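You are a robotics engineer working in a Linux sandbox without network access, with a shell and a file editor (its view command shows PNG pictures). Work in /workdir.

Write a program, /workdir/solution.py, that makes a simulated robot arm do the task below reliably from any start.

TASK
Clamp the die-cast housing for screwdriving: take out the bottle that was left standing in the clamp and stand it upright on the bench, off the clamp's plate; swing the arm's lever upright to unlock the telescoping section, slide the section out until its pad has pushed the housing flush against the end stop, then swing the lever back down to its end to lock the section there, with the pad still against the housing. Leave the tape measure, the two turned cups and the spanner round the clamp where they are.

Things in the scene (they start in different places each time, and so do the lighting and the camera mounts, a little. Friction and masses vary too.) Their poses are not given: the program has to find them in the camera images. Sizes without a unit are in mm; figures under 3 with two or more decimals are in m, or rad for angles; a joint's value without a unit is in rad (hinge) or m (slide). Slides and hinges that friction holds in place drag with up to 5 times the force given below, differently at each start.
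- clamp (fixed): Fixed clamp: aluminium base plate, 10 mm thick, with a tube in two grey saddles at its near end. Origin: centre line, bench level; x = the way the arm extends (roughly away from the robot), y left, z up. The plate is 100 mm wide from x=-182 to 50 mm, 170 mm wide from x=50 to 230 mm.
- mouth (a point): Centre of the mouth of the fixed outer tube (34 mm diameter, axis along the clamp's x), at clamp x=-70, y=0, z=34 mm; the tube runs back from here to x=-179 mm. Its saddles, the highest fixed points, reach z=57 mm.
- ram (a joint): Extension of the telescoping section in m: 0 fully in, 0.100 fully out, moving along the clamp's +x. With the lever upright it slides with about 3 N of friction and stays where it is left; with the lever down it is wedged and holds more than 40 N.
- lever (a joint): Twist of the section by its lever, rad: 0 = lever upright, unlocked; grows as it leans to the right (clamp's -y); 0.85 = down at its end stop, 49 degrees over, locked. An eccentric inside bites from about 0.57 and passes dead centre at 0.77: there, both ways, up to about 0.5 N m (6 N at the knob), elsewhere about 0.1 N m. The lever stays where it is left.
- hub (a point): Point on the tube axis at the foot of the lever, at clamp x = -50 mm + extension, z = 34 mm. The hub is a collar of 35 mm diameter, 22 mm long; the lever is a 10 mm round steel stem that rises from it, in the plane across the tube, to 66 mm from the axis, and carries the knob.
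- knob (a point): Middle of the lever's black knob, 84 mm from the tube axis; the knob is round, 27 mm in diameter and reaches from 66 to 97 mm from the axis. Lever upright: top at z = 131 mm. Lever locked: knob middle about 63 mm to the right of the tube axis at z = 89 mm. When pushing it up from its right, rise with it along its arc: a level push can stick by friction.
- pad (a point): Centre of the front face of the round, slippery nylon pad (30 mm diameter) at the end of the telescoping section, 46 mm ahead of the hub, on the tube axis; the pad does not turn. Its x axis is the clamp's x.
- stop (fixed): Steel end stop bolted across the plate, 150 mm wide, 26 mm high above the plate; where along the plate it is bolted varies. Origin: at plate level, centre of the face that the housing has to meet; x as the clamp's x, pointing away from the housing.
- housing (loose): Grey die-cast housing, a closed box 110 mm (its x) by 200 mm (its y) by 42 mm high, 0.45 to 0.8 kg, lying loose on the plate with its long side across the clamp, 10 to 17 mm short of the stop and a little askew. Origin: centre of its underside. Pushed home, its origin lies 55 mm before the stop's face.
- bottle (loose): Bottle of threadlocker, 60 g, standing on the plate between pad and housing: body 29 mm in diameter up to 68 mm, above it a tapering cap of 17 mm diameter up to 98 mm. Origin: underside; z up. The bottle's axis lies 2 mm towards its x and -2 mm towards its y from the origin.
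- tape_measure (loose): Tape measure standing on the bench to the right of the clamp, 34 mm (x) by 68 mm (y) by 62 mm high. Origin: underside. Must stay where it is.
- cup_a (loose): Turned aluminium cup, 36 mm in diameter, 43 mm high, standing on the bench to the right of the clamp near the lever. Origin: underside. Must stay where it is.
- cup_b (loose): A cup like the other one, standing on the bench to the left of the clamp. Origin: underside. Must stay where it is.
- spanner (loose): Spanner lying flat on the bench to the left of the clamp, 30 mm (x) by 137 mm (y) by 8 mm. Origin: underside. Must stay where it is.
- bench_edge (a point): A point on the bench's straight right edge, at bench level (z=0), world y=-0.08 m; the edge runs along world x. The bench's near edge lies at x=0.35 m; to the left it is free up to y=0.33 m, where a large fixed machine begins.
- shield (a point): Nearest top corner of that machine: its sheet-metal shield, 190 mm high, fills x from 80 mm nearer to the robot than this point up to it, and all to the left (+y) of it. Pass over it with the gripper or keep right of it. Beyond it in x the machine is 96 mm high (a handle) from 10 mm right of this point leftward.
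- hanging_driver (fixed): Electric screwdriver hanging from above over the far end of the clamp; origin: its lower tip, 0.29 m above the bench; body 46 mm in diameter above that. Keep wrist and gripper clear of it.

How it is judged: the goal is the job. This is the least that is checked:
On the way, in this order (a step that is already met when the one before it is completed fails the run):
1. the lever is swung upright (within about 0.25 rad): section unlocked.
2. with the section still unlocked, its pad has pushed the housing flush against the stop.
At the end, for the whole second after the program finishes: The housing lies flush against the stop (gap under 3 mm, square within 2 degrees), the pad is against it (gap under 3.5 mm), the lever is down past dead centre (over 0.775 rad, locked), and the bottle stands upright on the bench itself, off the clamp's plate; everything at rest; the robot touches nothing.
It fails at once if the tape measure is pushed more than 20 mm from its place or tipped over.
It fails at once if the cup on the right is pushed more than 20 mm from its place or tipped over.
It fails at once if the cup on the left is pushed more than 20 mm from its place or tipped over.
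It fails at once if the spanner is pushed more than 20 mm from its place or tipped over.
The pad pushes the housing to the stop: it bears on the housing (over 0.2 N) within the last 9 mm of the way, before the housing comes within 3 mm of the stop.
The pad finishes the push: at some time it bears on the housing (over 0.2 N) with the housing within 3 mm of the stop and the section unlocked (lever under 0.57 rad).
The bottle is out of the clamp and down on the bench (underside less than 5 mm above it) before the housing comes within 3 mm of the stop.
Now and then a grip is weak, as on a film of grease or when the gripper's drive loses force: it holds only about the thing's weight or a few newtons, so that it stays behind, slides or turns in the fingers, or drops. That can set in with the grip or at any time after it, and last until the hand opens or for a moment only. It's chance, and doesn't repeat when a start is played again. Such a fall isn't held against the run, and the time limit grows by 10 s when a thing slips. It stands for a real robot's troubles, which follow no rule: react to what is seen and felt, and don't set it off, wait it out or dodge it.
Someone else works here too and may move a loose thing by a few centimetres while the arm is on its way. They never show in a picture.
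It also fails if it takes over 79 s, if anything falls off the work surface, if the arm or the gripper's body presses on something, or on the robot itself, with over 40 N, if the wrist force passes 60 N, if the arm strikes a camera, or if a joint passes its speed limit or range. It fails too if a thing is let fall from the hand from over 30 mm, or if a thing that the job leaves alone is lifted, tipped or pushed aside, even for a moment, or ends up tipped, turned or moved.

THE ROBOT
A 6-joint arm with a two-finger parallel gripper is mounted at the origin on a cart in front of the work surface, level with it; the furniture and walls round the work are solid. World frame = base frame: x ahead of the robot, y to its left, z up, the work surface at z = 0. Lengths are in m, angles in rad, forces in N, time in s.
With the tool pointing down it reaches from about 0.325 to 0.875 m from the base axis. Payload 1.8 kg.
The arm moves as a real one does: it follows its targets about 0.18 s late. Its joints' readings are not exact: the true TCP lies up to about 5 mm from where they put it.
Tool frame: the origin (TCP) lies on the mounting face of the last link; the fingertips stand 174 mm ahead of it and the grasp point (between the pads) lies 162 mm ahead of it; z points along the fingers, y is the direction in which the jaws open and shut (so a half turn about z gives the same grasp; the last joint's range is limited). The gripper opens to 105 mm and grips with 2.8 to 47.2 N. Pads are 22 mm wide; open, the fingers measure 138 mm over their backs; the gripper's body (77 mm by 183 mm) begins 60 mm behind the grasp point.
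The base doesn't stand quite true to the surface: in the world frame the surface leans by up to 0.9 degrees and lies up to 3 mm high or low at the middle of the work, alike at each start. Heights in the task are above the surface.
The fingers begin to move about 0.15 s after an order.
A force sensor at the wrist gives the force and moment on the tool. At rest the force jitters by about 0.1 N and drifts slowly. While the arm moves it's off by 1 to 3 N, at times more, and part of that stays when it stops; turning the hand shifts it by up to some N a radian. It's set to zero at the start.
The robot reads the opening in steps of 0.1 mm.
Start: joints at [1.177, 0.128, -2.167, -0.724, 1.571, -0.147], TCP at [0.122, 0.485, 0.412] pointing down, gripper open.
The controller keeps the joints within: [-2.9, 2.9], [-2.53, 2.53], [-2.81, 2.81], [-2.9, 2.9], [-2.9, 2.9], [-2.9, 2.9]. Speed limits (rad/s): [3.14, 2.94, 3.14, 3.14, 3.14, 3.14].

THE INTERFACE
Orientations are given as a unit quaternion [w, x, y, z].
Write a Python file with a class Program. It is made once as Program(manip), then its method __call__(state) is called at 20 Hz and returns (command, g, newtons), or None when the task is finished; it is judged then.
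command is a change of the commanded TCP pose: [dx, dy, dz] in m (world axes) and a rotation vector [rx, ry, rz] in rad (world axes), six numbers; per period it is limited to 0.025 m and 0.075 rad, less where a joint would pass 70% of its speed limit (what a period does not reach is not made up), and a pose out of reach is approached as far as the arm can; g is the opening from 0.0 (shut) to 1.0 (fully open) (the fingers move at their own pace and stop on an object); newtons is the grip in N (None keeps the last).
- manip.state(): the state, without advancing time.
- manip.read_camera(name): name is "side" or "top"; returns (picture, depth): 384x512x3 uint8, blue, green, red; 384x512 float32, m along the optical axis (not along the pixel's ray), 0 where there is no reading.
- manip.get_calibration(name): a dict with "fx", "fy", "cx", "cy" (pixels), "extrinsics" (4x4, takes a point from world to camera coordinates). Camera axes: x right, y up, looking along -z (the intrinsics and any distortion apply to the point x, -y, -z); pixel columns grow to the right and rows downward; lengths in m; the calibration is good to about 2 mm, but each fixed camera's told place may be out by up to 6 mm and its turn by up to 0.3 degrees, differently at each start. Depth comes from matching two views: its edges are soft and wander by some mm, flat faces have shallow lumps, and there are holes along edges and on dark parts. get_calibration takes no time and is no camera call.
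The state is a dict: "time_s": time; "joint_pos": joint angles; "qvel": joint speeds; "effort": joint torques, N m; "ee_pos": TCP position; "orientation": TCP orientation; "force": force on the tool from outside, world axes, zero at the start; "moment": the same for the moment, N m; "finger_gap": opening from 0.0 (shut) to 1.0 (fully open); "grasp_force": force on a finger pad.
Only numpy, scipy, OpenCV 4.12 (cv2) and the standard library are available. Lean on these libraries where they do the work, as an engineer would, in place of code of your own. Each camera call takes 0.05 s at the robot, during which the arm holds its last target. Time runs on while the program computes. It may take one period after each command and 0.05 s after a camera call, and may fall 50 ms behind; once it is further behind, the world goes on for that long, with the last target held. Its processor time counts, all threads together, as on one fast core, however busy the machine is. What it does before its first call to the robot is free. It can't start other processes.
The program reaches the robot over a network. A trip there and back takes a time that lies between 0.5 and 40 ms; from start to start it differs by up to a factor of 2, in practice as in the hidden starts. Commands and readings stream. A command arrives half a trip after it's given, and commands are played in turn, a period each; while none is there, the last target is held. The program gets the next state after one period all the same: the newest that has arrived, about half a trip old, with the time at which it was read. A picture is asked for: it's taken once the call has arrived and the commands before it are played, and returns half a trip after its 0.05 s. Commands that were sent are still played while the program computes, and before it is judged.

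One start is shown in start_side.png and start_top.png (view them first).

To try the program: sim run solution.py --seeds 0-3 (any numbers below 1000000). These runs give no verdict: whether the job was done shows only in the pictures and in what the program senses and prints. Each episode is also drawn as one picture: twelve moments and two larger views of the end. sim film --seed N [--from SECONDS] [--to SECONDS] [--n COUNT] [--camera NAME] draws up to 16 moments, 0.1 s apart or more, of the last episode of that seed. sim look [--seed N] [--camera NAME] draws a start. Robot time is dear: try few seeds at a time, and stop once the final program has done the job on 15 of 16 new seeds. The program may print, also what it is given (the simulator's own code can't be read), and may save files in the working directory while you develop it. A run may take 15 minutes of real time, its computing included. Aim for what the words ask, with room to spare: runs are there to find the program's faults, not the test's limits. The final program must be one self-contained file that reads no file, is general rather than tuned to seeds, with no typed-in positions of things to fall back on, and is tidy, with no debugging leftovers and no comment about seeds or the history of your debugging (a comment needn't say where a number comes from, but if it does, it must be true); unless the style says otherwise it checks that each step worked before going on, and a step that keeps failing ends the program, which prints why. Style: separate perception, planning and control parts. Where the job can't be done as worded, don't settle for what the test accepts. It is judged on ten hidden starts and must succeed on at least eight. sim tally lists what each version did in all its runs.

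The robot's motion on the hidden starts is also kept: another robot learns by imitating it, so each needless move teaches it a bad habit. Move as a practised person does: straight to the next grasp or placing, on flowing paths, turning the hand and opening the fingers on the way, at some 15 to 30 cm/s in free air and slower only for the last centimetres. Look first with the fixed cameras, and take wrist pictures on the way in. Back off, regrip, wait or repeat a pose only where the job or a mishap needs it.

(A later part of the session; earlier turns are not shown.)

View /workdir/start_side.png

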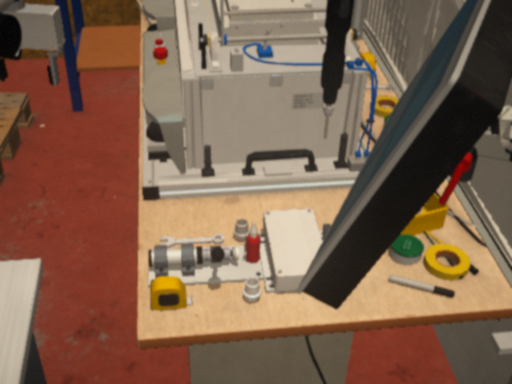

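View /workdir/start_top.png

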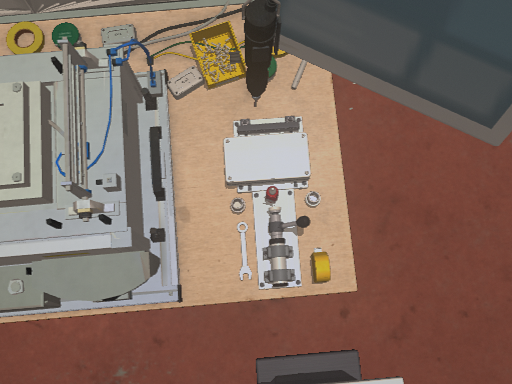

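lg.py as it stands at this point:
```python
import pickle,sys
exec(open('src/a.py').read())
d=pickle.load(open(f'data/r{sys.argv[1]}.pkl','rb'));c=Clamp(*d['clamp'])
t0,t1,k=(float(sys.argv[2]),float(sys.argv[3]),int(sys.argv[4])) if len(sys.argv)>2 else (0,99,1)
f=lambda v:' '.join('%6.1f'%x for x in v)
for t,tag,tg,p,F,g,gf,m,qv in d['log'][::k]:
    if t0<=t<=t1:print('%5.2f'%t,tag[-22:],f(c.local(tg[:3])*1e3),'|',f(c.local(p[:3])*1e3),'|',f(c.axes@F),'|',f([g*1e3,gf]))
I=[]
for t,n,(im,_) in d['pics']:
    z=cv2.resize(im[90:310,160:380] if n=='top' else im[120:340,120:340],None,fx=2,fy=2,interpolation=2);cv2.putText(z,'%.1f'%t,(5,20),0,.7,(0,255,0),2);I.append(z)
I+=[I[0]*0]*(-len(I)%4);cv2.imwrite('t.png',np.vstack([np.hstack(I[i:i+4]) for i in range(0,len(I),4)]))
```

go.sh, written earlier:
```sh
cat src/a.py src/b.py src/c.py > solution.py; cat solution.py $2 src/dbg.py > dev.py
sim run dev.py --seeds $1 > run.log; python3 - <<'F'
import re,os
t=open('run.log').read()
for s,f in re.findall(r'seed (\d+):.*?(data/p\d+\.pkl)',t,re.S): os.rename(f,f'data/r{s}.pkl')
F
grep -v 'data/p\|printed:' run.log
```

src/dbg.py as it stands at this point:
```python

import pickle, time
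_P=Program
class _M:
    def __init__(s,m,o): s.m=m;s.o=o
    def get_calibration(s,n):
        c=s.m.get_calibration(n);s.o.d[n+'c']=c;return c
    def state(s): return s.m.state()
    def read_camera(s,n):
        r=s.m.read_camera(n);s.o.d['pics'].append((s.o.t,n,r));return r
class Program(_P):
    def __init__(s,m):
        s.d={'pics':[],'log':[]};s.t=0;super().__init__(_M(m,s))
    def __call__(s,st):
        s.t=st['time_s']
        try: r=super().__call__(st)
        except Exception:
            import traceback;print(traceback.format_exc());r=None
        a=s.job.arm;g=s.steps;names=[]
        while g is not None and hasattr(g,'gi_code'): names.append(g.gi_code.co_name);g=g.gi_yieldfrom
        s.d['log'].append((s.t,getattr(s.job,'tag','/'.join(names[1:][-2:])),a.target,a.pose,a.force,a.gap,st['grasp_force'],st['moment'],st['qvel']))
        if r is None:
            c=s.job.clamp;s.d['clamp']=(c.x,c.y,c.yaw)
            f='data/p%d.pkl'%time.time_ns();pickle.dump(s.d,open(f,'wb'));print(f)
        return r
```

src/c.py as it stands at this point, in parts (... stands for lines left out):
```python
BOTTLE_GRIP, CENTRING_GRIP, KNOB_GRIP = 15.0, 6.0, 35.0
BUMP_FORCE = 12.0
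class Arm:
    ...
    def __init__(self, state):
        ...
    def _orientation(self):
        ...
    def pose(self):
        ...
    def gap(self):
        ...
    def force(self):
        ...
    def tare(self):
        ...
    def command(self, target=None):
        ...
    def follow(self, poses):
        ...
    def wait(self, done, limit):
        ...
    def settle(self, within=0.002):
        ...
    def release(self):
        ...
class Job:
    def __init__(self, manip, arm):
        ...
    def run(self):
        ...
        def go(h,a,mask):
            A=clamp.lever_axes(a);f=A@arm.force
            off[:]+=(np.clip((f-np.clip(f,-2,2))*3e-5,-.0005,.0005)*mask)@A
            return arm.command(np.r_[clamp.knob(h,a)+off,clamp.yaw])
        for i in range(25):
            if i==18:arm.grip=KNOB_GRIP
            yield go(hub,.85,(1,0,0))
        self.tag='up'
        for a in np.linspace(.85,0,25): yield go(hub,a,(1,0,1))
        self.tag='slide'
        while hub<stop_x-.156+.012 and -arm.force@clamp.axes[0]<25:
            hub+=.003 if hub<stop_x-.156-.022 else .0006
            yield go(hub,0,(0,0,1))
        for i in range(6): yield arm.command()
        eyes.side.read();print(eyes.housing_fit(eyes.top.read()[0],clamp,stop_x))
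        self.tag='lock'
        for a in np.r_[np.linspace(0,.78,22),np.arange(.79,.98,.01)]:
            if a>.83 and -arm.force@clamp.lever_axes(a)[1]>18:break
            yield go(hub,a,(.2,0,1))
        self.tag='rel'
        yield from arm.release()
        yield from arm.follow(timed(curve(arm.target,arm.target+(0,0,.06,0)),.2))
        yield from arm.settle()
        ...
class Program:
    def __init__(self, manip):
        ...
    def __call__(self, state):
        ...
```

```bash
cd /workdir; cat > src/dbg.py <<'E'

import pickle, time
_P=Program
class _M:
    def __init__(s,m,o): s.m=m;s.o=o
    def get_calibration(s,n):
        c=s.m.get_calibration(n);s.o.put(n+'c',c);return c
    def state(s): return s.m.state()
    def read_camera(s,n):
        r=s.m.read_camera(n);s.o.put('pics',(s.o.t,n,r));return r
class Program(_P):
    def put(s,k,v): pickle.dump((k,v),s.f);s.f.flush()
    def __init__(s,m):
        f='data/p%d.pkl'%time.time_ns();s.f=open(f,'wb');print(f);s.t=0;super().__init__(_M(m,s))
    def __call__(s,st):
        s.t=st['time_s']
        try: r=super().__call__(st)
        except Exception:
            import traceback;print(traceback.format_exc());r=None
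        a=s.job.arm;g=s.steps;names=[]
        while g is not None and hasattr(g,'gi_code'): names.append(g.gi_code.co_name);g=g.gi_yieldfrom
        s.put('log',(s.t,getattr(s.job,'tag','/'.join(n[:10] for n in names[1:][-2:])),a.target,a.pose,a.force,a.gap,st['grasp_force'],st['moment'],st['qvel']))
        c=s.job.clamp;s.put('clamp',(c.x,c.y,c.yaw))
        return r
E
cat > ld.py <<'E'
import pickle
def load(s):
    d={'pics':[],'log':[]};f=open(f'data/r{s}.pkl','rb')
    while 1:
        try:k,v=pickle.load(f)
        except EOFError:return d
        if k in('pics','log'):d[k].append(v)
        else:d[k]=v
E
sed -i "s/^d=pickle.load.*;c=/from ld import load;d=load(sys.argv[1]);c=/" lg.py
sed -i "s/if a>.83 and -arm.force@clamp.lever_axes(a)\[1\]>18:break/if np.linalg.norm(arm.force)>45 or a>.83 and -arm.force@clamp.lever_axes(a)[1]>18:break/" src/c.py
cp pics/film_15_0.png f.png; bash go.sh 0; python3 lg.py 0 2.2 99 1 | tr -s ' '
```

View /workdir/f.png

View /workdir/t.png

```text
seed 0: stopped at 17.12 s: the force at the wrist passed 60 N (17.12 s, 0.09 s of it while the program computed)
  peaks (forces smoothed over 0.04 s; joint_speed as a share of its limit): {'wrist_N': 60.72, 'joint_speed': 0.34}
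    hub -0.04700000000000001 home 0.042000000000000065
    [0.58516638 0.07775318 0.01      ] [0.58261734 0.07717891 0.01      ]
    (np.float64(0.00026441133079129365), np.float64(0.0012538054442938346))
seed 0 drawn, picture: /workdir/pics/film_16_0.png
1 run
 2.21 app -41.9 21.6 190.2 | -100.5 54.6 203.5 | 0.1 -1.2 0.1 | 58.0 0.0
 2.26 app -30.0 14.7 187.5 | -88.6 47.7 201.4 | 1.7 -0.3 0.7 | 58.0 0.0
 2.31 app -18.2 7.8 184.6 | -76.6 40.8 199.3 | 1.0 -0.1 0.9 | 58.0 0.0
 2.36 app -6.4 1.0 181.4 | -64.6 34.0 197.1 | 0.9 -0.6 -0.2 | 58.0 0.0
 2.41 app 5.4 -5.8 177.9 | -52.7 27.1 194.7 | 2.0 -0.8 -0.2 | 58.0 0.0
 2.46 app 16.9 -12.5 173.8 | -40.7 20.3 192.2 | 1.2 -0.9 -0.4 | 58.0 0.0
 2.51 app 28.2 -19.1 168.7 | -28.8 13.4 189.5 | 0.7 -1.8 -0.7 | 58.0 0.0
 2.56 app 38.2 -24.8 161.3 | -16.9 6.6 186.6 | 1.3 -1.1 0.6 | 58.0 0.0
 2.61 app 40.2 -26.0 149.0 | -5.2 -0.1 183.3 | 1.4 -1.4 -0.1 | 58.0 0.0
 2.66 app 40.2 -26.0 137.0 | 6.5 -6.8 179.5 | 1.7 -1.2 0.2 | 58.0 0.0
 2.71 app 40.2 -26.0 125.8 | 17.6 -13.0 174.9 | 1.9 -1.1 0.1 | 58.0 0.0
 2.82 app 40.2 -26.0 115.5 | 32.4 -22.1 157.4 | 2.6 -1.5 -0.1 | 58.0 0.0
 2.87 app 40.2 -26.0 106.1 | 34.4 -24.2 148.2 | 1.9 -2.1 -0.4 | 58.0 0.0
 2.92 app 40.2 -26.0 97.5 | 36.2 -25.2 140.8 | 2.1 -1.4 -0.4 | 58.0 0.0
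 2.97 app 40.2 -26.0 89.9 | 38.5 -25.4 134.2 | 1.7 -1.1 0.7 | 58.0 0.0
 3.02 app 40.2 -26.0 83.1 | 40.6 -25.3 127.2 | 1.4 -2.6 1.1 | 58.0 0.0
 3.07 app 40.2 -26.0 77.2 | 42.2 -25.1 119.5 | 1.4 -1.0 0.3 | 58.0 0.0
 3.12 app 40.2 -26.0 72.1 | 43.3 -24.9 111.4 | 1.9 -1.3 -0.3 | 58.0 0.0
 3.17 app 40.2 -26.0 67.9 | 44.0 -24.8 103.6 | 1.5 -1.4 -0.3 | 58.0 0.0
 3.22 app 40.2 -26.0 64.7 | 43.9 -24.9 95.9 | 1.5 -2.0 0.2 | 58.0 0.0
 3.27 app 40.2 -26.0 62.2 | 43.6 -25.0 88.9 | 1.7 -1.3 0.1 | 58.0 0.0
 3.32 app 40.2 -26.0 60.7 | 43.5 -25.0 83.1 | 2.1 -2.1 -0.3 | 58.0 0.0
 3.37 app 40.2 -26.0 60.0 | 43.3 -25.0 77.9 | 1.6 -1.9 -0.1 | 58.0 0.0
 3.42 app 40.2 -26.0 60.0 | 42.8 -25.2 73.2 | 1.1 -1.5 0.1 | 58.0 0.0
 3.47 app 40.2 -26.0 60.0 | 42.3 -25.3 69.3 | 1.3 -1.3 -0.3 | 58.0 0.0
 3.52 app 40.2 -26.0 60.0 | 41.7 -25.4 66.2 | 1.6 -1.1 -0.7 | 58.0 0.0
 3.57 app 40.2 -26.0 60.0 | 41.4 -25.5 64.1 | 1.6 -1.7 -0.3 | 58.0 0.0
 3.62 app 40.2 -26.0 60.0 | 41.2 -25.5 63.1 | 1.4 -1.4 -0.4 | 58.0 0.0
 3.67 app 40.2 -26.0 60.0 | 41.2 -25.6 62.6 | 1.6 -1.4 -0.2 | 58.0 0.0
 3.72 app 40.2 -26.0 60.0 | 41.2 -25.5 62.5 | 1.4 -1.2 -0.1 | 58.0 0.0
 3.77 app 40.2 -26.0 60.0 | 41.3 -25.5 62.5 | 1.5 -1.4 -0.0 | 58.0 0.0
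 3.82 app 40.2 -26.0 60.0 | 41.2 -25.6 62.4 | 1.7 -1.2 0.0 | 58.0 0.0
 3.87 app 40.2 -26.0 60.0 | 41.1 -25.6 62.2 | 1.6 -1.4 -0.1 | 58.0 0.0
 3.92 app 40.2 -26.0 60.0 | 41.0 -25.6 61.9 | 1.5 -1.3 -0.3 | 58.0 0.0
 3.97 close 40.2 -26.0 60.0 | 40.9 -25.6 61.7 | 0.0 0.0 0.0 | 58.0 0.0
 4.02 close 40.2 -26.0 60.0 | 40.8 -25.8 61.5 | -0.2 0.1 0.1 | 58.0 0.0
 4.07 close 40.2 -26.0 60.0 | 40.8 -25.8 61.3 | 0.0 0.2 0.5 | 58.0 0.0
 4.12 close 40.2 -26.0 60.0 | 40.7 -25.8 61.2 | 0.1 -0.1 0.1 | 58.0 0.0
 4.17 close 40.2 -26.0 60.0 | 40.7 -25.8 61.1 | -0.1 -0.0 0.1 | 54.9 0.0
 4.22 close 40.2 -26.0 60.0 | 40.7 -25.8 61.0 | 0.2 0.2 0.3 | 47.7 0.0
 4.27 close 40.2 -26.0 60.0 | 40.7 -25.8 61.0 | 0.1 0.1 0.2 | 38.9 0.0
 4.32 close 40.2 -26.0 60.0 | 40.7 -25.9 61.0 | 0.1 0.1 0.1 | 29.6 0.0
 4.37 lift 40.2 -26.0 61.7 | 40.7 -25.8 61.0 | -0.0 0.3 0.2 | 28.5 15.0
 4.53 lift 40.2 -26.0 65.2 | 40.7 -25.8 61.0 | -0.1 0.1 0.4 | 28.5 15.0
 4.58 lift 40.2 -26.0 68.2 | 40.7 -25.8 61.0 | 0.1 0.1 0.6 | 28.5 15.0
 4.63 lift 40.2 -26.0 70.4 | 40.7 -25.8 61.0 | -0.0 0.2 0.6 | 28.5 15.0
 4.68 lift 40.2 -26.0 71.6 | 40.6 -25.8 61.0 | -0.0 -0.1 -0.6 | 28.5 15.0
 4.73 lift 40.2 -26.0 72.0 | 40.5 -25.9 61.6 | 0.5 -0.1 -0.4 | 28.5 15.0
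 4.78 carry 40.1 -24.5 72.0 | 40.1 -26.0 63.0 | -0.1 -0.2 -1.1 | 28.5 15.0
 4.89 carry 39.9 -21.5 72.0 | 40.8 -25.8 69.2 | 0.3 -0.0 -0.2 | 28.5 15.0
 4.94 carry 39.5 -17.1 72.0 | 41.2 -25.7 71.4 | 0.4 0.2 0.1 | 28.5 15.0
 4.99 carry 38.4 -11.2 72.0 | 41.3 -25.7 72.6 | 0.5 -0.0 -0.1 | 28.5 15.0
 5.04 carry 36.3 -4.1 72.0 | 41.1 -25.8 72.7 | 0.1 -0.3 -0.4 | 28.5 15.0
 5.09 carry 33.4 3.0 72.0 | 40.5 -25.6 72.2 | 0.0 -0.6 -1.2 | 28.5 15.0
 5.14 carry 29.8 9.7 72.0 | 39.4 -23.6 71.8 | -0.6 -1.2 -1.8 | 28.5 15.0
 5.19 carry 25.7 16.2 72.0 | 37.7 -19.8 71.4 | 0.2 -1.5 -0.9 | 28.5 15.0
 5.24 carry 21.3 22.4 72.0 | 35.6 -14.5 71.3 | 0.6 -1.0 -0.3 | 28.5 15.0
 5.29 carry 16.5 28.4 72.0 | 33.3 -8.3 71.2 | 0.7 -0.4 -0.8 | 28.5 15.0
 5.34 carry 11.6 34.3 72.0 | 30.8 -1.7 71.2 | 0.2 0.2 -0.2 | 28.5 15.0
 5.39 carry 6.6 40.1 72.0 | 28.1 5.0 71.2 | -0.5 0.9 -1.1 | 28.5 15.0
 5.44 carry 1.5 45.9 72.0 | 25.0 11.5 71.0 | 0.1 0.7 0.2 | 28.5 15.0
 5.49 carry -3.5 51.7 72.0 | 20.3 17.6 70.2 | 0.1 0.2 0.3 | 28.5 15.0
 5.54 carry -8.4 57.5 72.0 | 15.4 23.6 69.7 | -0.2 0.9 0.1 | 28.5 15.0
 5.59 carry -13.2 63.6 72.0 | 10.6 29.6 69.8 | -1.0 1.2 0.0 | 28.5 15.0
 5.64 carry -17.7 69.7 72.0 | 5.9 35.5 69.9 | -0.9 0.6 -0.5 | 28.5 15.0
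 5.69 carry -22.0 76.1 72.0 | 1.1 41.4 70.0 | -0.0 1.2 0.6 | 28.5 15.0
 5.74 carry -25.9 82.7 72.0 | -3.7 47.3 70.1 | 0.1 0.6 0.3 | 28.5 15.0
 5.79 carry -29.4 89.5 72.0 | -8.3 53.3 70.2 | -0.1 0.1 0.2 | 28.5 15.0
 5.84 carry -32.4 96.5 72.0 | -12.8 59.5 70.2 | -0.0 0.5 -0.9 | 28.5 15.0
 5.89 carry -35.0 103.7 72.0 | -17.1 65.8 70.2 | -0.6 0.1 0.3 | 28.5 15.0
 5.94 carry -37.0 111.1 72.0 | -21.0 72.2 70.3 | -0.1 1.4 -0.1 | 28.5 15.0
 5.99 carry -38.3 118.1 72.0 | -24.9 78.8 70.3 | -0.1 2.0 -0.3 | 28.5 15.0
 6.04 carry -39.2 124.4 72.0 | -28.8 85.3 70.3 | -0.2 1.2 -0.0 | 28.5 15.0
 6.09 carry -39.6 130.1 72.0 | -32.7 91.8 70.3 | -1.5 1.5 -1.1 | 28.5 15.0
 6.14 carry -39.8 134.0 69.0 | -35.0 98.8 71.5 | -2.0 1.5 -0.0 | 28.5 15.0
 6.19 carry -39.8 135.1 64.2 | -36.3 105.8 72.9 | -1.6 0.9 -0.4 | 28.5 15.0
 6.24 carry -39.8 135.6 60.2 | -36.9 112.5 74.3 | -2.1 1.4 0.1 | 28.5 15.0
 6.29 carry -39.8 135.7 57.1 | -37.1 118.4 74.7 | -2.0 0.9 0.6 | 28.5 15.0
 6.34 carry -39.8 135.7 54.9 | -37.6 122.7 73.2 | -1.6 1.7 0.6 | 28.5 15.0
 6.39 carry -39.8 135.8 53.5 | -38.7 125.2 69.5 | -1.4 1.7 -0.0 | 28.5 15.0
 6.44 carry -39.8 135.8 53.0 | -40.0 126.5 64.8 | -2.2 1.4 -1.4 | 28.5 15.0
 6.49 carry -39.8 135.8 53.0 | -40.2 128.0 61.1 | -2.0 1.4 -1.2 | 28.5 15.0
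 6.54 carry -39.8 135.8 53.0 | -40.1 129.5 58.0 | -1.8 1.1 -0.6 | 28.5 15.0
 6.59 carry -39.8 135.8 53.0 | -40.2 130.8 55.5 | -1.6 1.4 -1.1 | 28.5 15.0
 6.64 carry -39.8 135.8 53.0 | -40.2 131.8 53.9 | -1.4 1.3 -0.6 | 28.5 15.0
 6.69 carry -39.8 135.8 53.0 | -40.3 133.0 53.3 | -1.3 1.7 -0.5 | 28.5 15.0
 6.74 carry -39.8 135.8 53.0 | -40.1 133.8 53.4 | -1.6 1.5 -0.5 | 28.5 15.0
 6.79 down -39.8 135.8 52.4 | -39.9 134.6 53.8 | 0.0 0.0 0.0 | 28.5 15.0
 6.96 down -39.8 135.8 51.8 | -39.6 135.9 54.5 | -0.1 0.1 0.1 | 28.5 15.0
 7.01 down -39.8 135.8 51.2 | -39.6 136.1 54.6 | -0.0 -0.1 0.4 | 28.5 15.0
 7.06 down -39.8 135.8 50.6 | -39.6 136.2 54.4 | 0.0 0.1 0.2 | 28.5 15.0
 7.11 down -39.8 135.8 50.0 | -39.6 136.3 53.9 | -0.2 0.3 0.2 | 28.5 15.0
 7.16 down -39.8 135.8 49.4 | -39.7 136.3 53.2 | 0.1 0.4 0.5 | 28.5 15.0
 7.21 down -39.8 135.8 48.8 | -39.8 136.2 52.4 | -0.1 0.1 0.1 | 28.5 15.0
 7.26 down -39.8 135.8 48.2 | -39.8 136.2 51.7 | -0.1 0.2 -0.0 | 28.5 15.0
 7.31 down -39.8 135.8 47.6 | -39.8 136.2 51.1 | -0.3 -0.3 1.9 | 28.5 15.0
 7.36 rel -39.8 135.8 47.6 | -39.4 136.5 51.0 | -0.5 -0.4 5.0 | 28.5 15.0
 7.41 rel -39.8 135.8 47.6 | -38.9 136.8 50.9 | -1.2 -0.5 7.9 | 28.5 15.0
 7.46 rel -39.8 135.8 47.6 | -38.5 137.0 50.9 | -1.4 -0.5 9.9 | 28.5 15.0
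 7.51 rel -39.8 135.8 47.6 | -38.2 137.2 50.9 | -1.5 -0.5 11.0 | 28.5 15.0
 7.56 rel -39.8 135.8 47.6 | -38.5 137.0 50.2 | -0.7 -0.3 -0.5 | 31.6 0.0
 7.61 rel -39.8 135.8 47.6 | -38.7 136.9 49.7 | -0.4 0.1 -0.1 | 39.0 0.0
 7.66 toknob -39.8 135.8 49.3 | -38.8 136.9 49.3 | -0.1 0.2 0.6 | 47.7 0.0
 7.71 toknob -39.8 135.8 52.8 | -38.8 136.8 49.1 | 0.1 0.3 0.9 | 54.4 0.0
 7.76 toknob -39.8 135.8 58.1 | -38.8 136.8 49.1 | 0.2 0.4 0.8 | 56.7 0.0
 7.81 toknob -39.8 135.8 65.1 | -38.8 136.8 49.1 | 0.1 0.1 0.5 | 57.6 0.0
 7.86 toknob -39.8 135.8 73.8 | -39.0 136.7 49.0 | 0.4 0.2 0.9 | 57.8 0.0
 7.91 toknob -39.8 135.8 84.3 | -39.9 136.2 49.4 | -0.2 0.4 -0.1 | 57.9 0.0
 7.96 toknob -39.8 135.8 96.6 | -40.3 136.0 52.4 | -0.2 0.1 -0.6 | 58.0 0.0
 8.01 toknob -39.8 135.8 110.6 | -40.1 136.1 58.6 | -0.2 -0.4 -0.4 | 58.0 0.0
 8.06 toknob -39.8 135.8 124.6 | -39.7 136.3 67.2 | 0.1 0.4 -0.3 | 58.0 0.0
 8.11 toknob -40.0 131.6 136.9 | -39.6 136.4 77.0 | 0.1 0.0 0.7 | 58.0 0.0
 8.16 toknob -40.5 118.4 141.6 | -40.0 136.1 87.8 | -0.4 -0.1 0.3 | 58.0 0.0
 8.21 toknob -40.9 104.6 143.9 | -40.9 135.7 99.4 | -1.0 0.6 0.7 | 58.0 0.0
 8.26 toknob -41.4 90.7 145.3 | -41.5 135.3 112.2 | 0.7 -0.2 0.0 | 58.0 0.0
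 8.31 toknob -42.0 76.8 146.2 | -40.4 134.3 126.0 | 0.2 1.4 1.8 | 58.0 0.0
 8.36 toknob -42.5 62.8 146.7 | -39.3 128.8 137.0 | 0.2 0.3 2.5 | 58.0 0.0
 8.41 toknob -43.0 48.8 146.9 | -39.3 119.1 143.4 | 0.1 0.6 2.0 | 58.0 0.0
 8.46 toknob -43.5 34.8 147.0 | -40.1 106.9 146.6 | -0.5 0.6 1.9 | 58.0 0.0
 8.51 toknob -44.0 20.8 146.9 | -41.4 93.3 147.3 | -0.5 1.5 1.1 | 58.0 0.0
 8.56 toknob -44.5 6.8 146.4 | -42.8 79.2 147.1 | 0.0 -0.5 0.3 | 58.0 0.0
 8.61 toknob -45.0 -6.8 145.7 | -43.2 65.3 147.4 | 0.1 -0.7 -0.2 | 58.0 0.0
 8.66 toknob -45.4 -19.5 144.6 | -43.5 51.4 147.6 | 0.4 -1.2 -0.2 | 58.0 0.0
 8.71 toknob -45.9 -31.3 143.0 | -43.7 37.4 147.6 | 0.3 -0.8 1.6 | 58.0 0.0
 8.76 toknob -46.2 -42.1 140.9 | -44.0 23.6 147.4 | 1.2 0.7 0.9 | 58.0 0.0
 8.81 toknob -46.6 -51.8 137.8 | -44.2 10.0 147.0 | 0.3 0.1 0.2 | 58.0 0.0
 8.86 toknob -46.9 -59.7 133.1 | -44.5 -2.9 146.2 | -0.5 -0.2 -0.3 | 58.0 0.0
 8.91 toknob -47.0 -63.1 125.7 | -44.7 -15.1 145.0 | -0.0 -0.7 1.0 | 58.0 0.0
 8.96 toknob -47.0 -63.1 118.2 | -44.8 -26.4 143.3 | 0.1 -0.9 0.7 | 58.0 0.0
 9.01 toknob -47.0 -63.1 111.5 | -44.7 -36.3 141.9 | 0.1 -0.5 1.5 | 58.0 0.0
 9.06 toknob -47.0 -63.1 105.7 | -43.9 -44.1 140.2 | -0.5 -1.2 1.7 | 58.0 0.0
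 9.11 toknob -47.0 -63.1 100.8 | -43.3 -49.3 136.5 | -0.4 -0.9 1.6 | 58.0 0.0
 9.16 toknob -47.0 -63.1 96.8 | -43.2 -52.6 130.7 | 0.4 -0.3 1.3 | 58.0 0.0
 9.21 toknob -47.0 -63.1 93.6 | -43.6 -54.5 123.8 | -0.4 -1.0 0.1 | 58.0 0.0
 9.26 toknob -47.0 -63.1 91.4 | -44.2 -55.6 116.8 | 0.1 -0.1 0.6 | 58.0 0.0
 9.31 toknob -47.0 -63.1 90.0 | -44.7 -56.2 110.6 | 0.0 -0.5 0.1 | 58.0 0.0
 9.36 toknob -47.0 -63.1 89.4 | -45.0 -56.5 105.4 | 0.0 0.4 0.3 | 58.0 0.0
 9.41 toknob -47.0 -63.1 89.4 | -45.3 -56.6 101.4 | -0.2 0.2 1.1 | 58.0 0.0
 9.46 toknob -47.0 -63.1 89.4 | -45.6 -57.3 98.1 | 0.1 -0.0 0.8 | 58.0 0.0
 9.51 toknob -47.0 -63.1 89.4 | -46.0 -58.2 95.4 | -0.2 0.2 0.3 | 58.0 0.0
 9.56 toknob -47.0 -63.1 89.4 | -46.3 -59.1 93.6 | 0.2 0.2 0.4 | 58.0 0.0
 9.61 toknob -47.0 -63.1 89.4 | -46.4 -59.9 92.6 | 0.4 -0.0 0.9 | 58.0 0.0
 9.66 toknob -47.0 -63.1 89.4 | -46.4 -60.6 92.2 | 0.2 -0.2 0.7 | 58.0 0.0
 9.71 toknob -47.0 -63.1 89.4 | -46.3 -61.1 92.0 | 0.0 0.1 0.5 | 58.0 0.0
 9.76 toknob -47.0 -63.1 89.4 | -46.3 -61.5 91.9 | 0.1 -0.1 0.8 | 58.0 0.0
 9.81 toknob -47.0 -63.1 89.4 | -46.3 -61.8 91.7 | 0.0 -0.1 0.8 | 58.0 0.0
 9.86 toknob -47.0 -63.1 89.4 | -46.3 -62.0 91.5 | -0.2 0.0 0.7 | 58.0 0.0
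 9.91 toknob -47.0 -63.1 89.4 | -46.4 -62.2 91.3 | -0.1 0.1 0.7 | 58.0 0.0
 9.96 kclose -47.0 -63.1 89.4 | -46.5 -62.3 91.1 | 0.0 0.0 0.0 | 58.0 0.0
10.01 kclose -47.0 -63.1 89.4 | -46.6 -62.4 90.9 | -0.1 0.1 -0.1 | 58.0 0.0
10.06 kclose -47.0 -63.1 89.4 | -46.7 -62.4 90.7 | 0.2 0.4 0.0 | 58.0 0.0
10.11 kclose -47.0 -63.1 89.4 | -46.8 -62.5 90.6 | -0.2 0.1 0.1 | 58.0 0.0
10.16 kclose -47.0 -63.1 89.4 | -46.8 -62.5 90.5 | -0.0 0.3 0.0 | 54.9 0.0
10.21 kclose -47.0 -63.1 89.4 | -46.8 -62.5 90.5 | -0.0 0.2 -0.1 | 47.7 0.0
10.26 kclose -47.0 -63.1 89.4 | -46.8 -62.5 90.4 | -0.2 0.2 0.0 | 38.9 0.0
10.31 kclose -47.0 -63.1 89.4 | -46.9 -62.5 90.4 | 0.0 -0.0 -0.2 | 29.6 0.0
10.36 kclose -47.1 -63.1 89.4 | -47.3 -62.6 90.2 | -5.8 -1.4 6.1 | 26.3 6.0
10.41 kclose -47.2 -63.1 89.4 | -47.4 -62.6 90.2 | -5.3 -1.3 6.2 | 26.3 6.0
10.46 kclose -47.3 -63.1 89.4 | -47.4 -62.6 90.2 | -5.0 -1.4 6.3 | 26.3 6.0
10.51 kclose -47.4 -63.1 89.4 | -47.4 -62.6 90.2 | -5.0 -1.3 6.2 | 26.3 6.0
10.56 kclose -47.5 -63.1 89.4 | -47.4 -62.6 90.2 | -5.2 -1.3 6.3 | 26.3 6.0
10.61 kclose -47.6 -63.1 89.4 | -47.4 -62.6 90.2 | -5.1 -1.4 6.0 | 26.3 6.0
10.66 kclose -47.7 -63.1 89.4 | -47.4 -62.6 90.2 | -4.8 -1.4 6.1 | 26.3 6.0
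10.71 kclose -47.8 -63.1 89.4 | -47.4 -62.6 90.2 | -5.1 -1.4 6.0 | 26.3 6.0
10.76 kclose -47.9 -63.1 89.4 | -47.4 -62.6 90.2 | -5.6 -1.6 5.3 | 26.3 6.0
10.81 kclose -47.9 -63.1 89.4 | -47.5 -62.6 90.2 | -3.4 -0.8 4.8 | 26.3 6.0
10.86 kclose -47.9 -63.1 89.4 | -47.6 -62.6 90.2 | -2.6 -0.4 3.9 | 26.3 6.0
10.91 kclose -47.9 -63.1 89.4 | -47.6 -62.6 90.3 | -2.4 -0.5 4.2 | 25.5 35.0
10.96 kclose -47.9 -63.1 89.4 | -47.6 -62.6 90.3 | -2.2 -0.4 3.9 | 25.5 35.0
11.01 kclose -47.9 -63.1 89.4 | -47.6 -62.6 90.3 | -1.9 -0.3 3.9 | 25.5 35.0
11.06 kclose -47.9 -63.1 89.4 | -47.6 -62.6 90.3 | -1.6 -0.4 3.8 | 25.5 35.0
11.11 kclose -47.9 -63.1 89.4 | -47.6 -62.6 90.3 | -1.7 -0.1 3.8 | 25.5 35.0
11.16 kclose -47.9 -63.1 89.4 | -47.7 -62.6 90.3 | -1.6 -0.2 3.9 | 25.5 35.0
11.21 up -47.9 -63.1 89.4 | -47.7 -62.6 90.3 | -1.3 -0.1 3.8 | 25.5 35.0
11.26 up -47.9 -61.1 91.7 | -47.7 -62.6 90.3 | -1.2 -0.3 4.0 | 25.5 35.0
11.31 up -47.9 -59.1 93.8 | -47.7 -62.6 90.3 | -1.2 -0.1 3.9 | 25.5 35.0
11.36 up -47.9 -56.9 95.9 | -47.7 -62.6 90.3 | -1.2 -0.0 4.0 | 25.5 35.0
11.41 up -47.9 -54.7 97.9 | -47.7 -62.6 90.3 | -1.0 -0.2 4.0 | 25.5 35.0
11.46 up -47.9 -52.4 99.8 | -47.8 -62.6 90.3 | 1.1 0.9 1.3 | 25.5 35.0
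11.51 up -47.7 -50.0 101.5 | -48.4 -62.6 90.6 | 11.4 2.7 -7.2 | 25.5 35.0
11.56 up -47.4 -47.5 103.1 | -49.6 -61.8 91.4 | 10.3 -0.2 -6.6 | 25.5 35.0
11.61 up -47.2 -44.9 104.6 | -50.0 -60.3 93.0 | 9.5 0.4 -8.3 | 25.5 35.0
11.66 up -47.0 -42.3 106.1 | -50.0 -58.3 95.0 | 9.3 -0.5 -8.0 | 25.5 35.0
11.71 up -46.8 -39.7 107.5 | -49.9 -56.2 96.8 | 7.1 -3.4 -5.6 | 25.5 35.0
11.76 up -46.7 -37.1 108.8 | -49.8 -54.2 98.5 | 5.4 -5.3 -3.8 | 25.5 35.0
11.81 up -46.7 -34.4 110.1 | -49.7 -52.2 100.0 | 2.9 -7.6 -0.9 | 25.5 35.0
11.86 up -46.7 -31.7 111.4 | -49.5 -50.1 101.5 | 0.3 -9.9 2.5 | 25.5 35.0
11.91 up -46.7 -29.0 112.7 | -49.4 -47.9 102.9 | -1.3 -11.7 5.7 | 25.5 35.0
11.96 up -46.7 -26.3 114.0 | -49.3 -45.6 104.3 | -3.2 -12.8 7.8 | 25.5 35.0
12.01 up -46.8 -23.6 115.2 | -49.2 -43.2 105.8 | -5.2 -14.1 9.9 | 25.5 35.0
12.06 up -46.9 -20.8 116.3 | -49.1 -40.6 107.2 | -6.4 -13.6 11.7 | 25.5 35.0
12.11 up -47.1 -18.0 117.4 | -49.1 -37.9 108.5 | -6.8 -13.7 12.5 | 25.5 35.0
12.16 up -47.2 -15.1 118.3 | -49.1 -35.2 109.8 | -6.9 -12.5 11.8 | 25.5 35.0
12.21 up -47.4 -12.2 119.1 | -49.1 -32.3 111.0 | -6.3 -12.0 11.5 | 25.5 35.0
12.26 up -47.5 -9.3 119.7 | -49.1 -29.5 112.2 | -5.4 -9.9 9.6 | 25.5 35.0
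12.31 up -47.5 -6.3 120.2 | -49.2 -26.6 113.2 | -4.1 -9.3 7.9 | 25.5 35.0
12.36 up -47.6 -3.4 120.5 | -49.3 -23.7 114.1 | -2.7 -8.0 6.0 | 25.5 35.0
12.41 up -47.6 -0.4 120.6 | -49.3 -20.8 114.9 | -2.6 -7.6 5.2 | 25.5 35.0
12.46 slide -44.6 -0.4 120.7 | -49.4 -17.8 115.6 | -2.2 -7.3 5.3 | 25.5 35.0
12.51 slide -41.6 -0.4 120.8 | -49.4 -14.9 116.2 | -2.1 -6.8 5.1 | 25.5 35.0
12.56 slide -38.6 -0.4 120.9 | -49.3 -12.0 116.6 | -3.6 -6.3 5.2 | 25.5 35.0
12.61 slide -35.6 -0.4 121.0 | -49.0 -9.9 116.9 | -8.0 -6.2 5.1 | 25.5 35.0
12.66 slide -32.6 -0.4 121.0 | -48.4 -8.5 117.1 | -9.9 -6.1 2.7 | 25.5 35.0
12.71 slide -29.6 -0.4 120.9 | -47.4 -7.8 117.3 | -10.3 -5.6 -5.3 | 25.5 35.0
12.76 slide -26.6 -0.4 120.8 | -45.8 -7.4 117.4 | -10.7 -5.3 -7.9 | 25.5 35.0
12.81 slide -23.6 -0.4 120.6 | -43.7 -6.8 117.4 | -10.6 -5.0 -8.3 | 25.5 35.0
12.86 slide -20.6 -0.4 120.4 | -41.1 -6.0 117.4 | -10.8 -5.7 -7.6 | 25.5 35.0
12.91 slide -17.6 -0.4 120.3 | -38.3 -5.3 117.4 | -10.4 -5.7 -6.8 | 25.5 35.0
12.96 slide -14.6 -0.4 120.2 | -35.5 -4.5 117.4 | -10.3 -5.7 -5.1 | 25.5 35.0
13.01 slide -11.6 -0.4 120.1 | -32.7 -3.7 117.4 | -10.2 -6.2 -4.6 | 25.5 35.0
13.06 slide -8.6 -0.4 120.0 | -29.8 -2.9 117.4 | -10.4 -5.8 -3.9 | 25.5 35.0
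13.11 slide -5.6 -0.4 120.0 | -27.0 -2.1 117.4 | -10.4 -5.7 -3.7 | 25.5 35.0
13.16 slide -2.6 -0.4 120.0 | -24.2 -1.6 117.3 | -10.3 -5.9 -2.8 | 25.5 35.0
13.21 slide 0.4 -0.4 119.9 | -21.1 -1.4 117.3 | -10.3 -5.9 -2.9 | 25.5 35.0
13.26 slide 3.4 -0.4 119.9 | -18.1 -1.4 117.3 | -10.6 -5.7 -2.8 | 25.5 35.0
13.31 slide 6.4 -0.4 119.9 | -15.0 -1.3 117.2 | -10.4 -5.9 -2.9 | 25.5 35.0
13.36 slide 9.4 -0.4 119.9 | -12.0 -1.3 117.2 | -10.2 -5.8 -2.8 | 25.5 35.0
13.41 slide 12.4 -0.4 119.8 | -9.0 -1.3 117.2 | -10.3 -5.8 -2.7 | 25.5 35.0
13.46 slide 15.4 -0.4 119.8 | -6.0 -1.3 117.1 | -10.6 -5.6 -2.2 | 25.5 35.0
13.51 slide 18.4 -0.4 119.8 | -3.0 -1.3 117.1 | -10.6 -5.5 -2.6 | 25.5 35.0
13.56 slide 21.4 -0.4 119.8 | 0.1 -1.3 117.1 | -10.7 -5.9 -2.6 | 25.5 35.0
13.61 slide 22.0 -0.4 119.8 | 3.1 -1.2 117.0 | -10.6 -5.7 -2.7 | 25.5 35.0
13.66 slide 22.6 -0.4 119.8 | 6.1 -1.2 117.0 | -10.5 -6.0 -2.6 | 25.5 35.0
13.71 slide 23.2 -0.4 119.7 | 9.0 -1.2 116.9 | -10.4 -5.9 -2.4 | 25.5 35.0
13.76 slide 23.8 -0.4 119.7 | 11.4 -1.2 116.9 | -10.0 -5.8 -1.8 | 25.5 35.0
13.81 slide 24.4 -0.4 119.7 | 13.2 -1.2 116.9 | -10.4 -5.9 -1.4 | 25.5 35.0
13.86 slide 25.0 -0.4 119.7 | 14.4 -1.2 116.9 | -10.3 -5.8 -1.8 | 25.5 35.0
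13.91 slide 25.6 -0.4 119.7 | 15.4 -1.2 116.9 | -10.2 -5.7 -1.9 | 25.5 35.0
13.96 slide 26.2 -0.4 119.7 | 16.1 -1.2 116.9 | -10.7 -5.7 -2.0 | 25.5 35.0
14.01 slide 26.8 -0.4 119.7 | 16.8 -1.2 116.9 | -10.3 -5.6 -2.4 | 25.5 35.0
14.06 slide 27.4 -0.4 119.7 | 17.4 -1.2 116.8 | -10.2 -5.3 -2.6 | 25.5 35.0
14.11 slide 28.0 -0.4 119.7 | 18.1 -1.2 116.8 | -10.2 -5.5 -2.5 | 25.5 35.0
14.16 slide 28.6 -0.4 119.7 | 18.7 -1.2 116.8 | -10.1 -5.5 -2.7 | 25.5 35.0
14.21 slide 29.2 -0.4 119.7 | 19.3 -1.2 116.8 | -10.0 -5.7 -2.5 | 25.5 35.0
14.26 slide 29.8 -0.4 119.6 | 19.9 -1.2 116.8 | -10.2 -5.8 -2.8 | 25.5 35.0
14.31 slide 30.4 -0.4 119.6 | 20.5 -1.2 116.8 | -10.2 -5.7 -2.5 | 25.5 35.0
14.36 slide 31.0 -0.4 119.6 | 21.1 -1.2 116.8 | -10.2 -5.8 -2.7 | 25.5 35.0
14.41 slide 31.6 -0.4 119.6 | 21.8 -1.2 116.8 | -10.0 -5.8 -2.5 | 25.5 35.0
14.46 slide 32.2 -0.4 119.6 | 22.4 -1.2 116.8 | -10.0 -5.9 -2.5 | 25.5 35.0
14.51 slide 32.8 -0.4 119.6 | 23.0 -1.2 116.8 | -10.1 -5.6 -2.1 | 25.5 35.0
14.56 slide 33.4 -0.4 119.6 | 23.6 -1.2 116.8 | -10.1 -6.0 -2.3 | 25.5 35.0
14.61 slide 34.0 -0.4 119.5 | 24.2 -1.2 116.8 | -10.1 -5.9 -2.3 | 25.5 35.0
14.66 slide 34.6 -0.4 119.5 | 24.8 -1.2 116.8 | -10.3 -5.9 -2.4 | 25.5 35.0
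14.71 slide 35.2 -0.4 119.5 | 25.4 -1.2 116.7 | -10.1 -5.8 -2.3 | 25.5 35.0
14.76 slide 35.8 -0.4 119.5 | 26.0 -1.2 116.7 | -10.1 -5.8 -2.3 | 25.5 35.0
14.81 slide 36.4 -0.4 119.5 | 26.6 -1.1 116.7 | -9.9 -5.6 -2.1 | 25.5 35.0
14.86 slide 37.0 -0.4 119.5 | 27.2 -1.1 116.7 | -10.3 -6.0 -2.4 | 25.5 35.0
14.91 slide 37.6 -0.4 119.5 | 27.9 -1.1 116.7 | -10.3 -6.0 -2.4 | 25.5 35.0
14.96 slide 38.2 -0.4 119.5 | 28.4 -1.1 116.7 | -11.1 -5.8 -0.9 | 25.5 35.0
15.01 slide 38.8 -0.4 119.5 | 29.0 -1.1 116.7 | -11.4 -6.0 -1.3 | 25.5 35.0
15.06 slide 39.4 -0.4 119.5 | 29.6 -1.1 116.7 | -11.3 -5.6 -1.2 | 25.5 35.0
15.11 slide 40.0 -0.4 119.5 | 30.2 -1.1 116.7 | -11.3 -5.7 -1.3 | 25.5 35.0
15.16 slide 40.6 -0.4 119.5 | 30.8 -1.1 116.7 | -11.5 -5.8 -1.4 | 25.5 35.0
15.21 slide 41.2 -0.4 119.5 | 31.4 -1.1 116.7 | -11.3 -6.0 -1.3 | 25.5 35.0
15.26 slide 41.8 -0.4 119.5 | 32.0 -1.1 116.7 | -11.3 -6.0 -1.3 | 25.5 35.0
15.31 slide 42.4 -0.4 119.5 | 32.6 -1.1 116.6 | -11.4 -5.9 -1.4 | 25.5 35.0
15.36 slide 43.0 -0.4 119.5 | 33.2 -1.1 116.6 | -11.1 -6.0 -1.5 | 25.5 35.0
15.41 slide 43.6 -0.4 119.5 | 33.8 -1.1 116.6 | -11.1 -6.1 -1.1 | 25.5 35.0
15.46 slide 44.2 -0.4 119.5 | 34.4 -1.1 116.6 | -11.1 -5.6 -1.1 | 25.5 35.0
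15.51 slide 44.8 -0.4 119.5 | 35.0 -1.1 116.6 | -11.3 -6.0 -1.4 | 25.5 35.0
15.56 slide 45.4 -0.4 119.5 | 35.6 -1.1 116.6 | -11.2 -6.2 -1.3 | 25.5 35.0
15.61 slide 46.0 -0.4 119.5 | 36.2 -1.1 116.6 | -11.1 -6.0 -1.4 | 25.5 35.0
15.66 slide 46.6 -0.4 119.5 | 36.8 -1.1 116.6 | -10.8 -5.9 -1.7 | 25.5 35.0
15.71 slide 47.2 -0.4 119.5 | 37.4 -1.1 116.6 | -10.9 -5.6 -1.2 | 25.5 35.0
15.76 slide 47.8 -0.4 119.5 | 38.0 -1.1 116.6 | -10.8 -5.7 -1.4 | 25.5 35.0
15.81 slide 48.4 -0.4 119.5 | 38.6 -1.1 116.6 | -11.2 -6.0 -1.4 | 25.5 35.0
15.86 slide 49.0 -0.4 119.5 | 39.2 -1.1 116.6 | -11.2 -5.8 -1.6 | 25.5 35.0
15.91 slide 49.6 -0.4 119.5 | 39.8 -1.1 116.6 | -11.5 -5.5 -1.5 | 25.5 35.0
15.96 slide 50.2 -0.4 119.5 | 40.4 -1.1 116.6 | -11.3 -5.8 -1.5 | 25.5 35.0
16.01 slide 50.8 -0.4 119.5 | 41.0 -1.1 116.5 | -11.5 -5.8 -1.2 | 25.5 35.0
16.06 slide 51.4 -0.4 119.5 | 41.6 -1.0 116.5 | -11.1 -5.9 -1.4 | 25.5 35.0
16.11 slide 52.0 -0.4 119.5 | 42.2 -1.0 116.5 | -11.4 -5.9 -1.4 | 25.5 35.0
16.16 slide 52.6 -0.4 119.5 | 42.7 -1.0 116.5 | -13.9 -5.8 0.3 | 25.5 35.0
16.21 slide 53.2 -0.4 119.6 | 43.0 -0.8 116.4 | -19.2 -6.2 5.4 | 25.5 35.0
16.26 slide 53.8 -0.4 119.8 | 43.2 -0.6 116.4 | -23.2 -5.9 8.7 | 25.5 35.0
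16.31 slide 53.8 -0.4 119.8 | 43.4 -0.4 116.3 | -27.0 -6.2 11.5 | 25.5 35.0
16.36 slide 53.8 -0.4 119.8 | 43.6 -0.2 116.3 | -30.5 -6.0 14.1 | 25.5 35.0
16.41 slide 53.8 -0.4 119.8 | 43.8 -0.0 116.2 | -33.8 -6.1 16.4 | 25.5 35.0
16.46 slide 53.8 -0.4 119.8 | 43.9 0.1 116.2 | -35.4 -5.9 17.5 | 25.5 35.0
16.51 slide 53.8 -0.4 119.8 | 44.0 0.2 116.2 | -36.6 -5.7 18.1 | 25.5 35.0
16.56 slide 53.8 -0.4 119.8 | 44.0 0.2 116.2 | -37.1 -5.8 18.2 | 25.5 35.0
16.61 lock 53.7 -0.4 120.3 | 44.0 0.2 116.2 | -37.2 -5.7 18.3 | 25.5 35.0
16.77 lock 53.6 -3.5 120.7 | 44.1 0.2 116.2 | -37.7 -5.7 18.7 | 25.5 35.0
16.82 lock 53.5 -6.7 121.0 | 44.1 0.2 116.2 | -37.6 -5.8 18.9 | 25.5 35.0
16.88 lock 53.4 -9.9 121.3 | 44.0 0.2 116.2 | -37.5 -5.6 19.0 | 25.5 35.0
16.93 lock 53.3 -13.0 121.3 | 44.1 0.1 116.2 | -38.1 -3.3 19.0 | 25.5 35.0
16.98 rel 53.3 -13.0 121.3 | 44.3 -0.1 116.2 | -40.8 2.1 19.4 | 25.5 35.0
17.02 rel 53.3 -13.0 121.3 | 44.6 -1.1 116.1 | -46.9 2.6 23.0 | 25.5 35.0
17.07 rel 53.3 -13.0 121.3 | 45.0 -2.6 116.0 | -53.5 2.4 27.3 | 25.6 35.0
```

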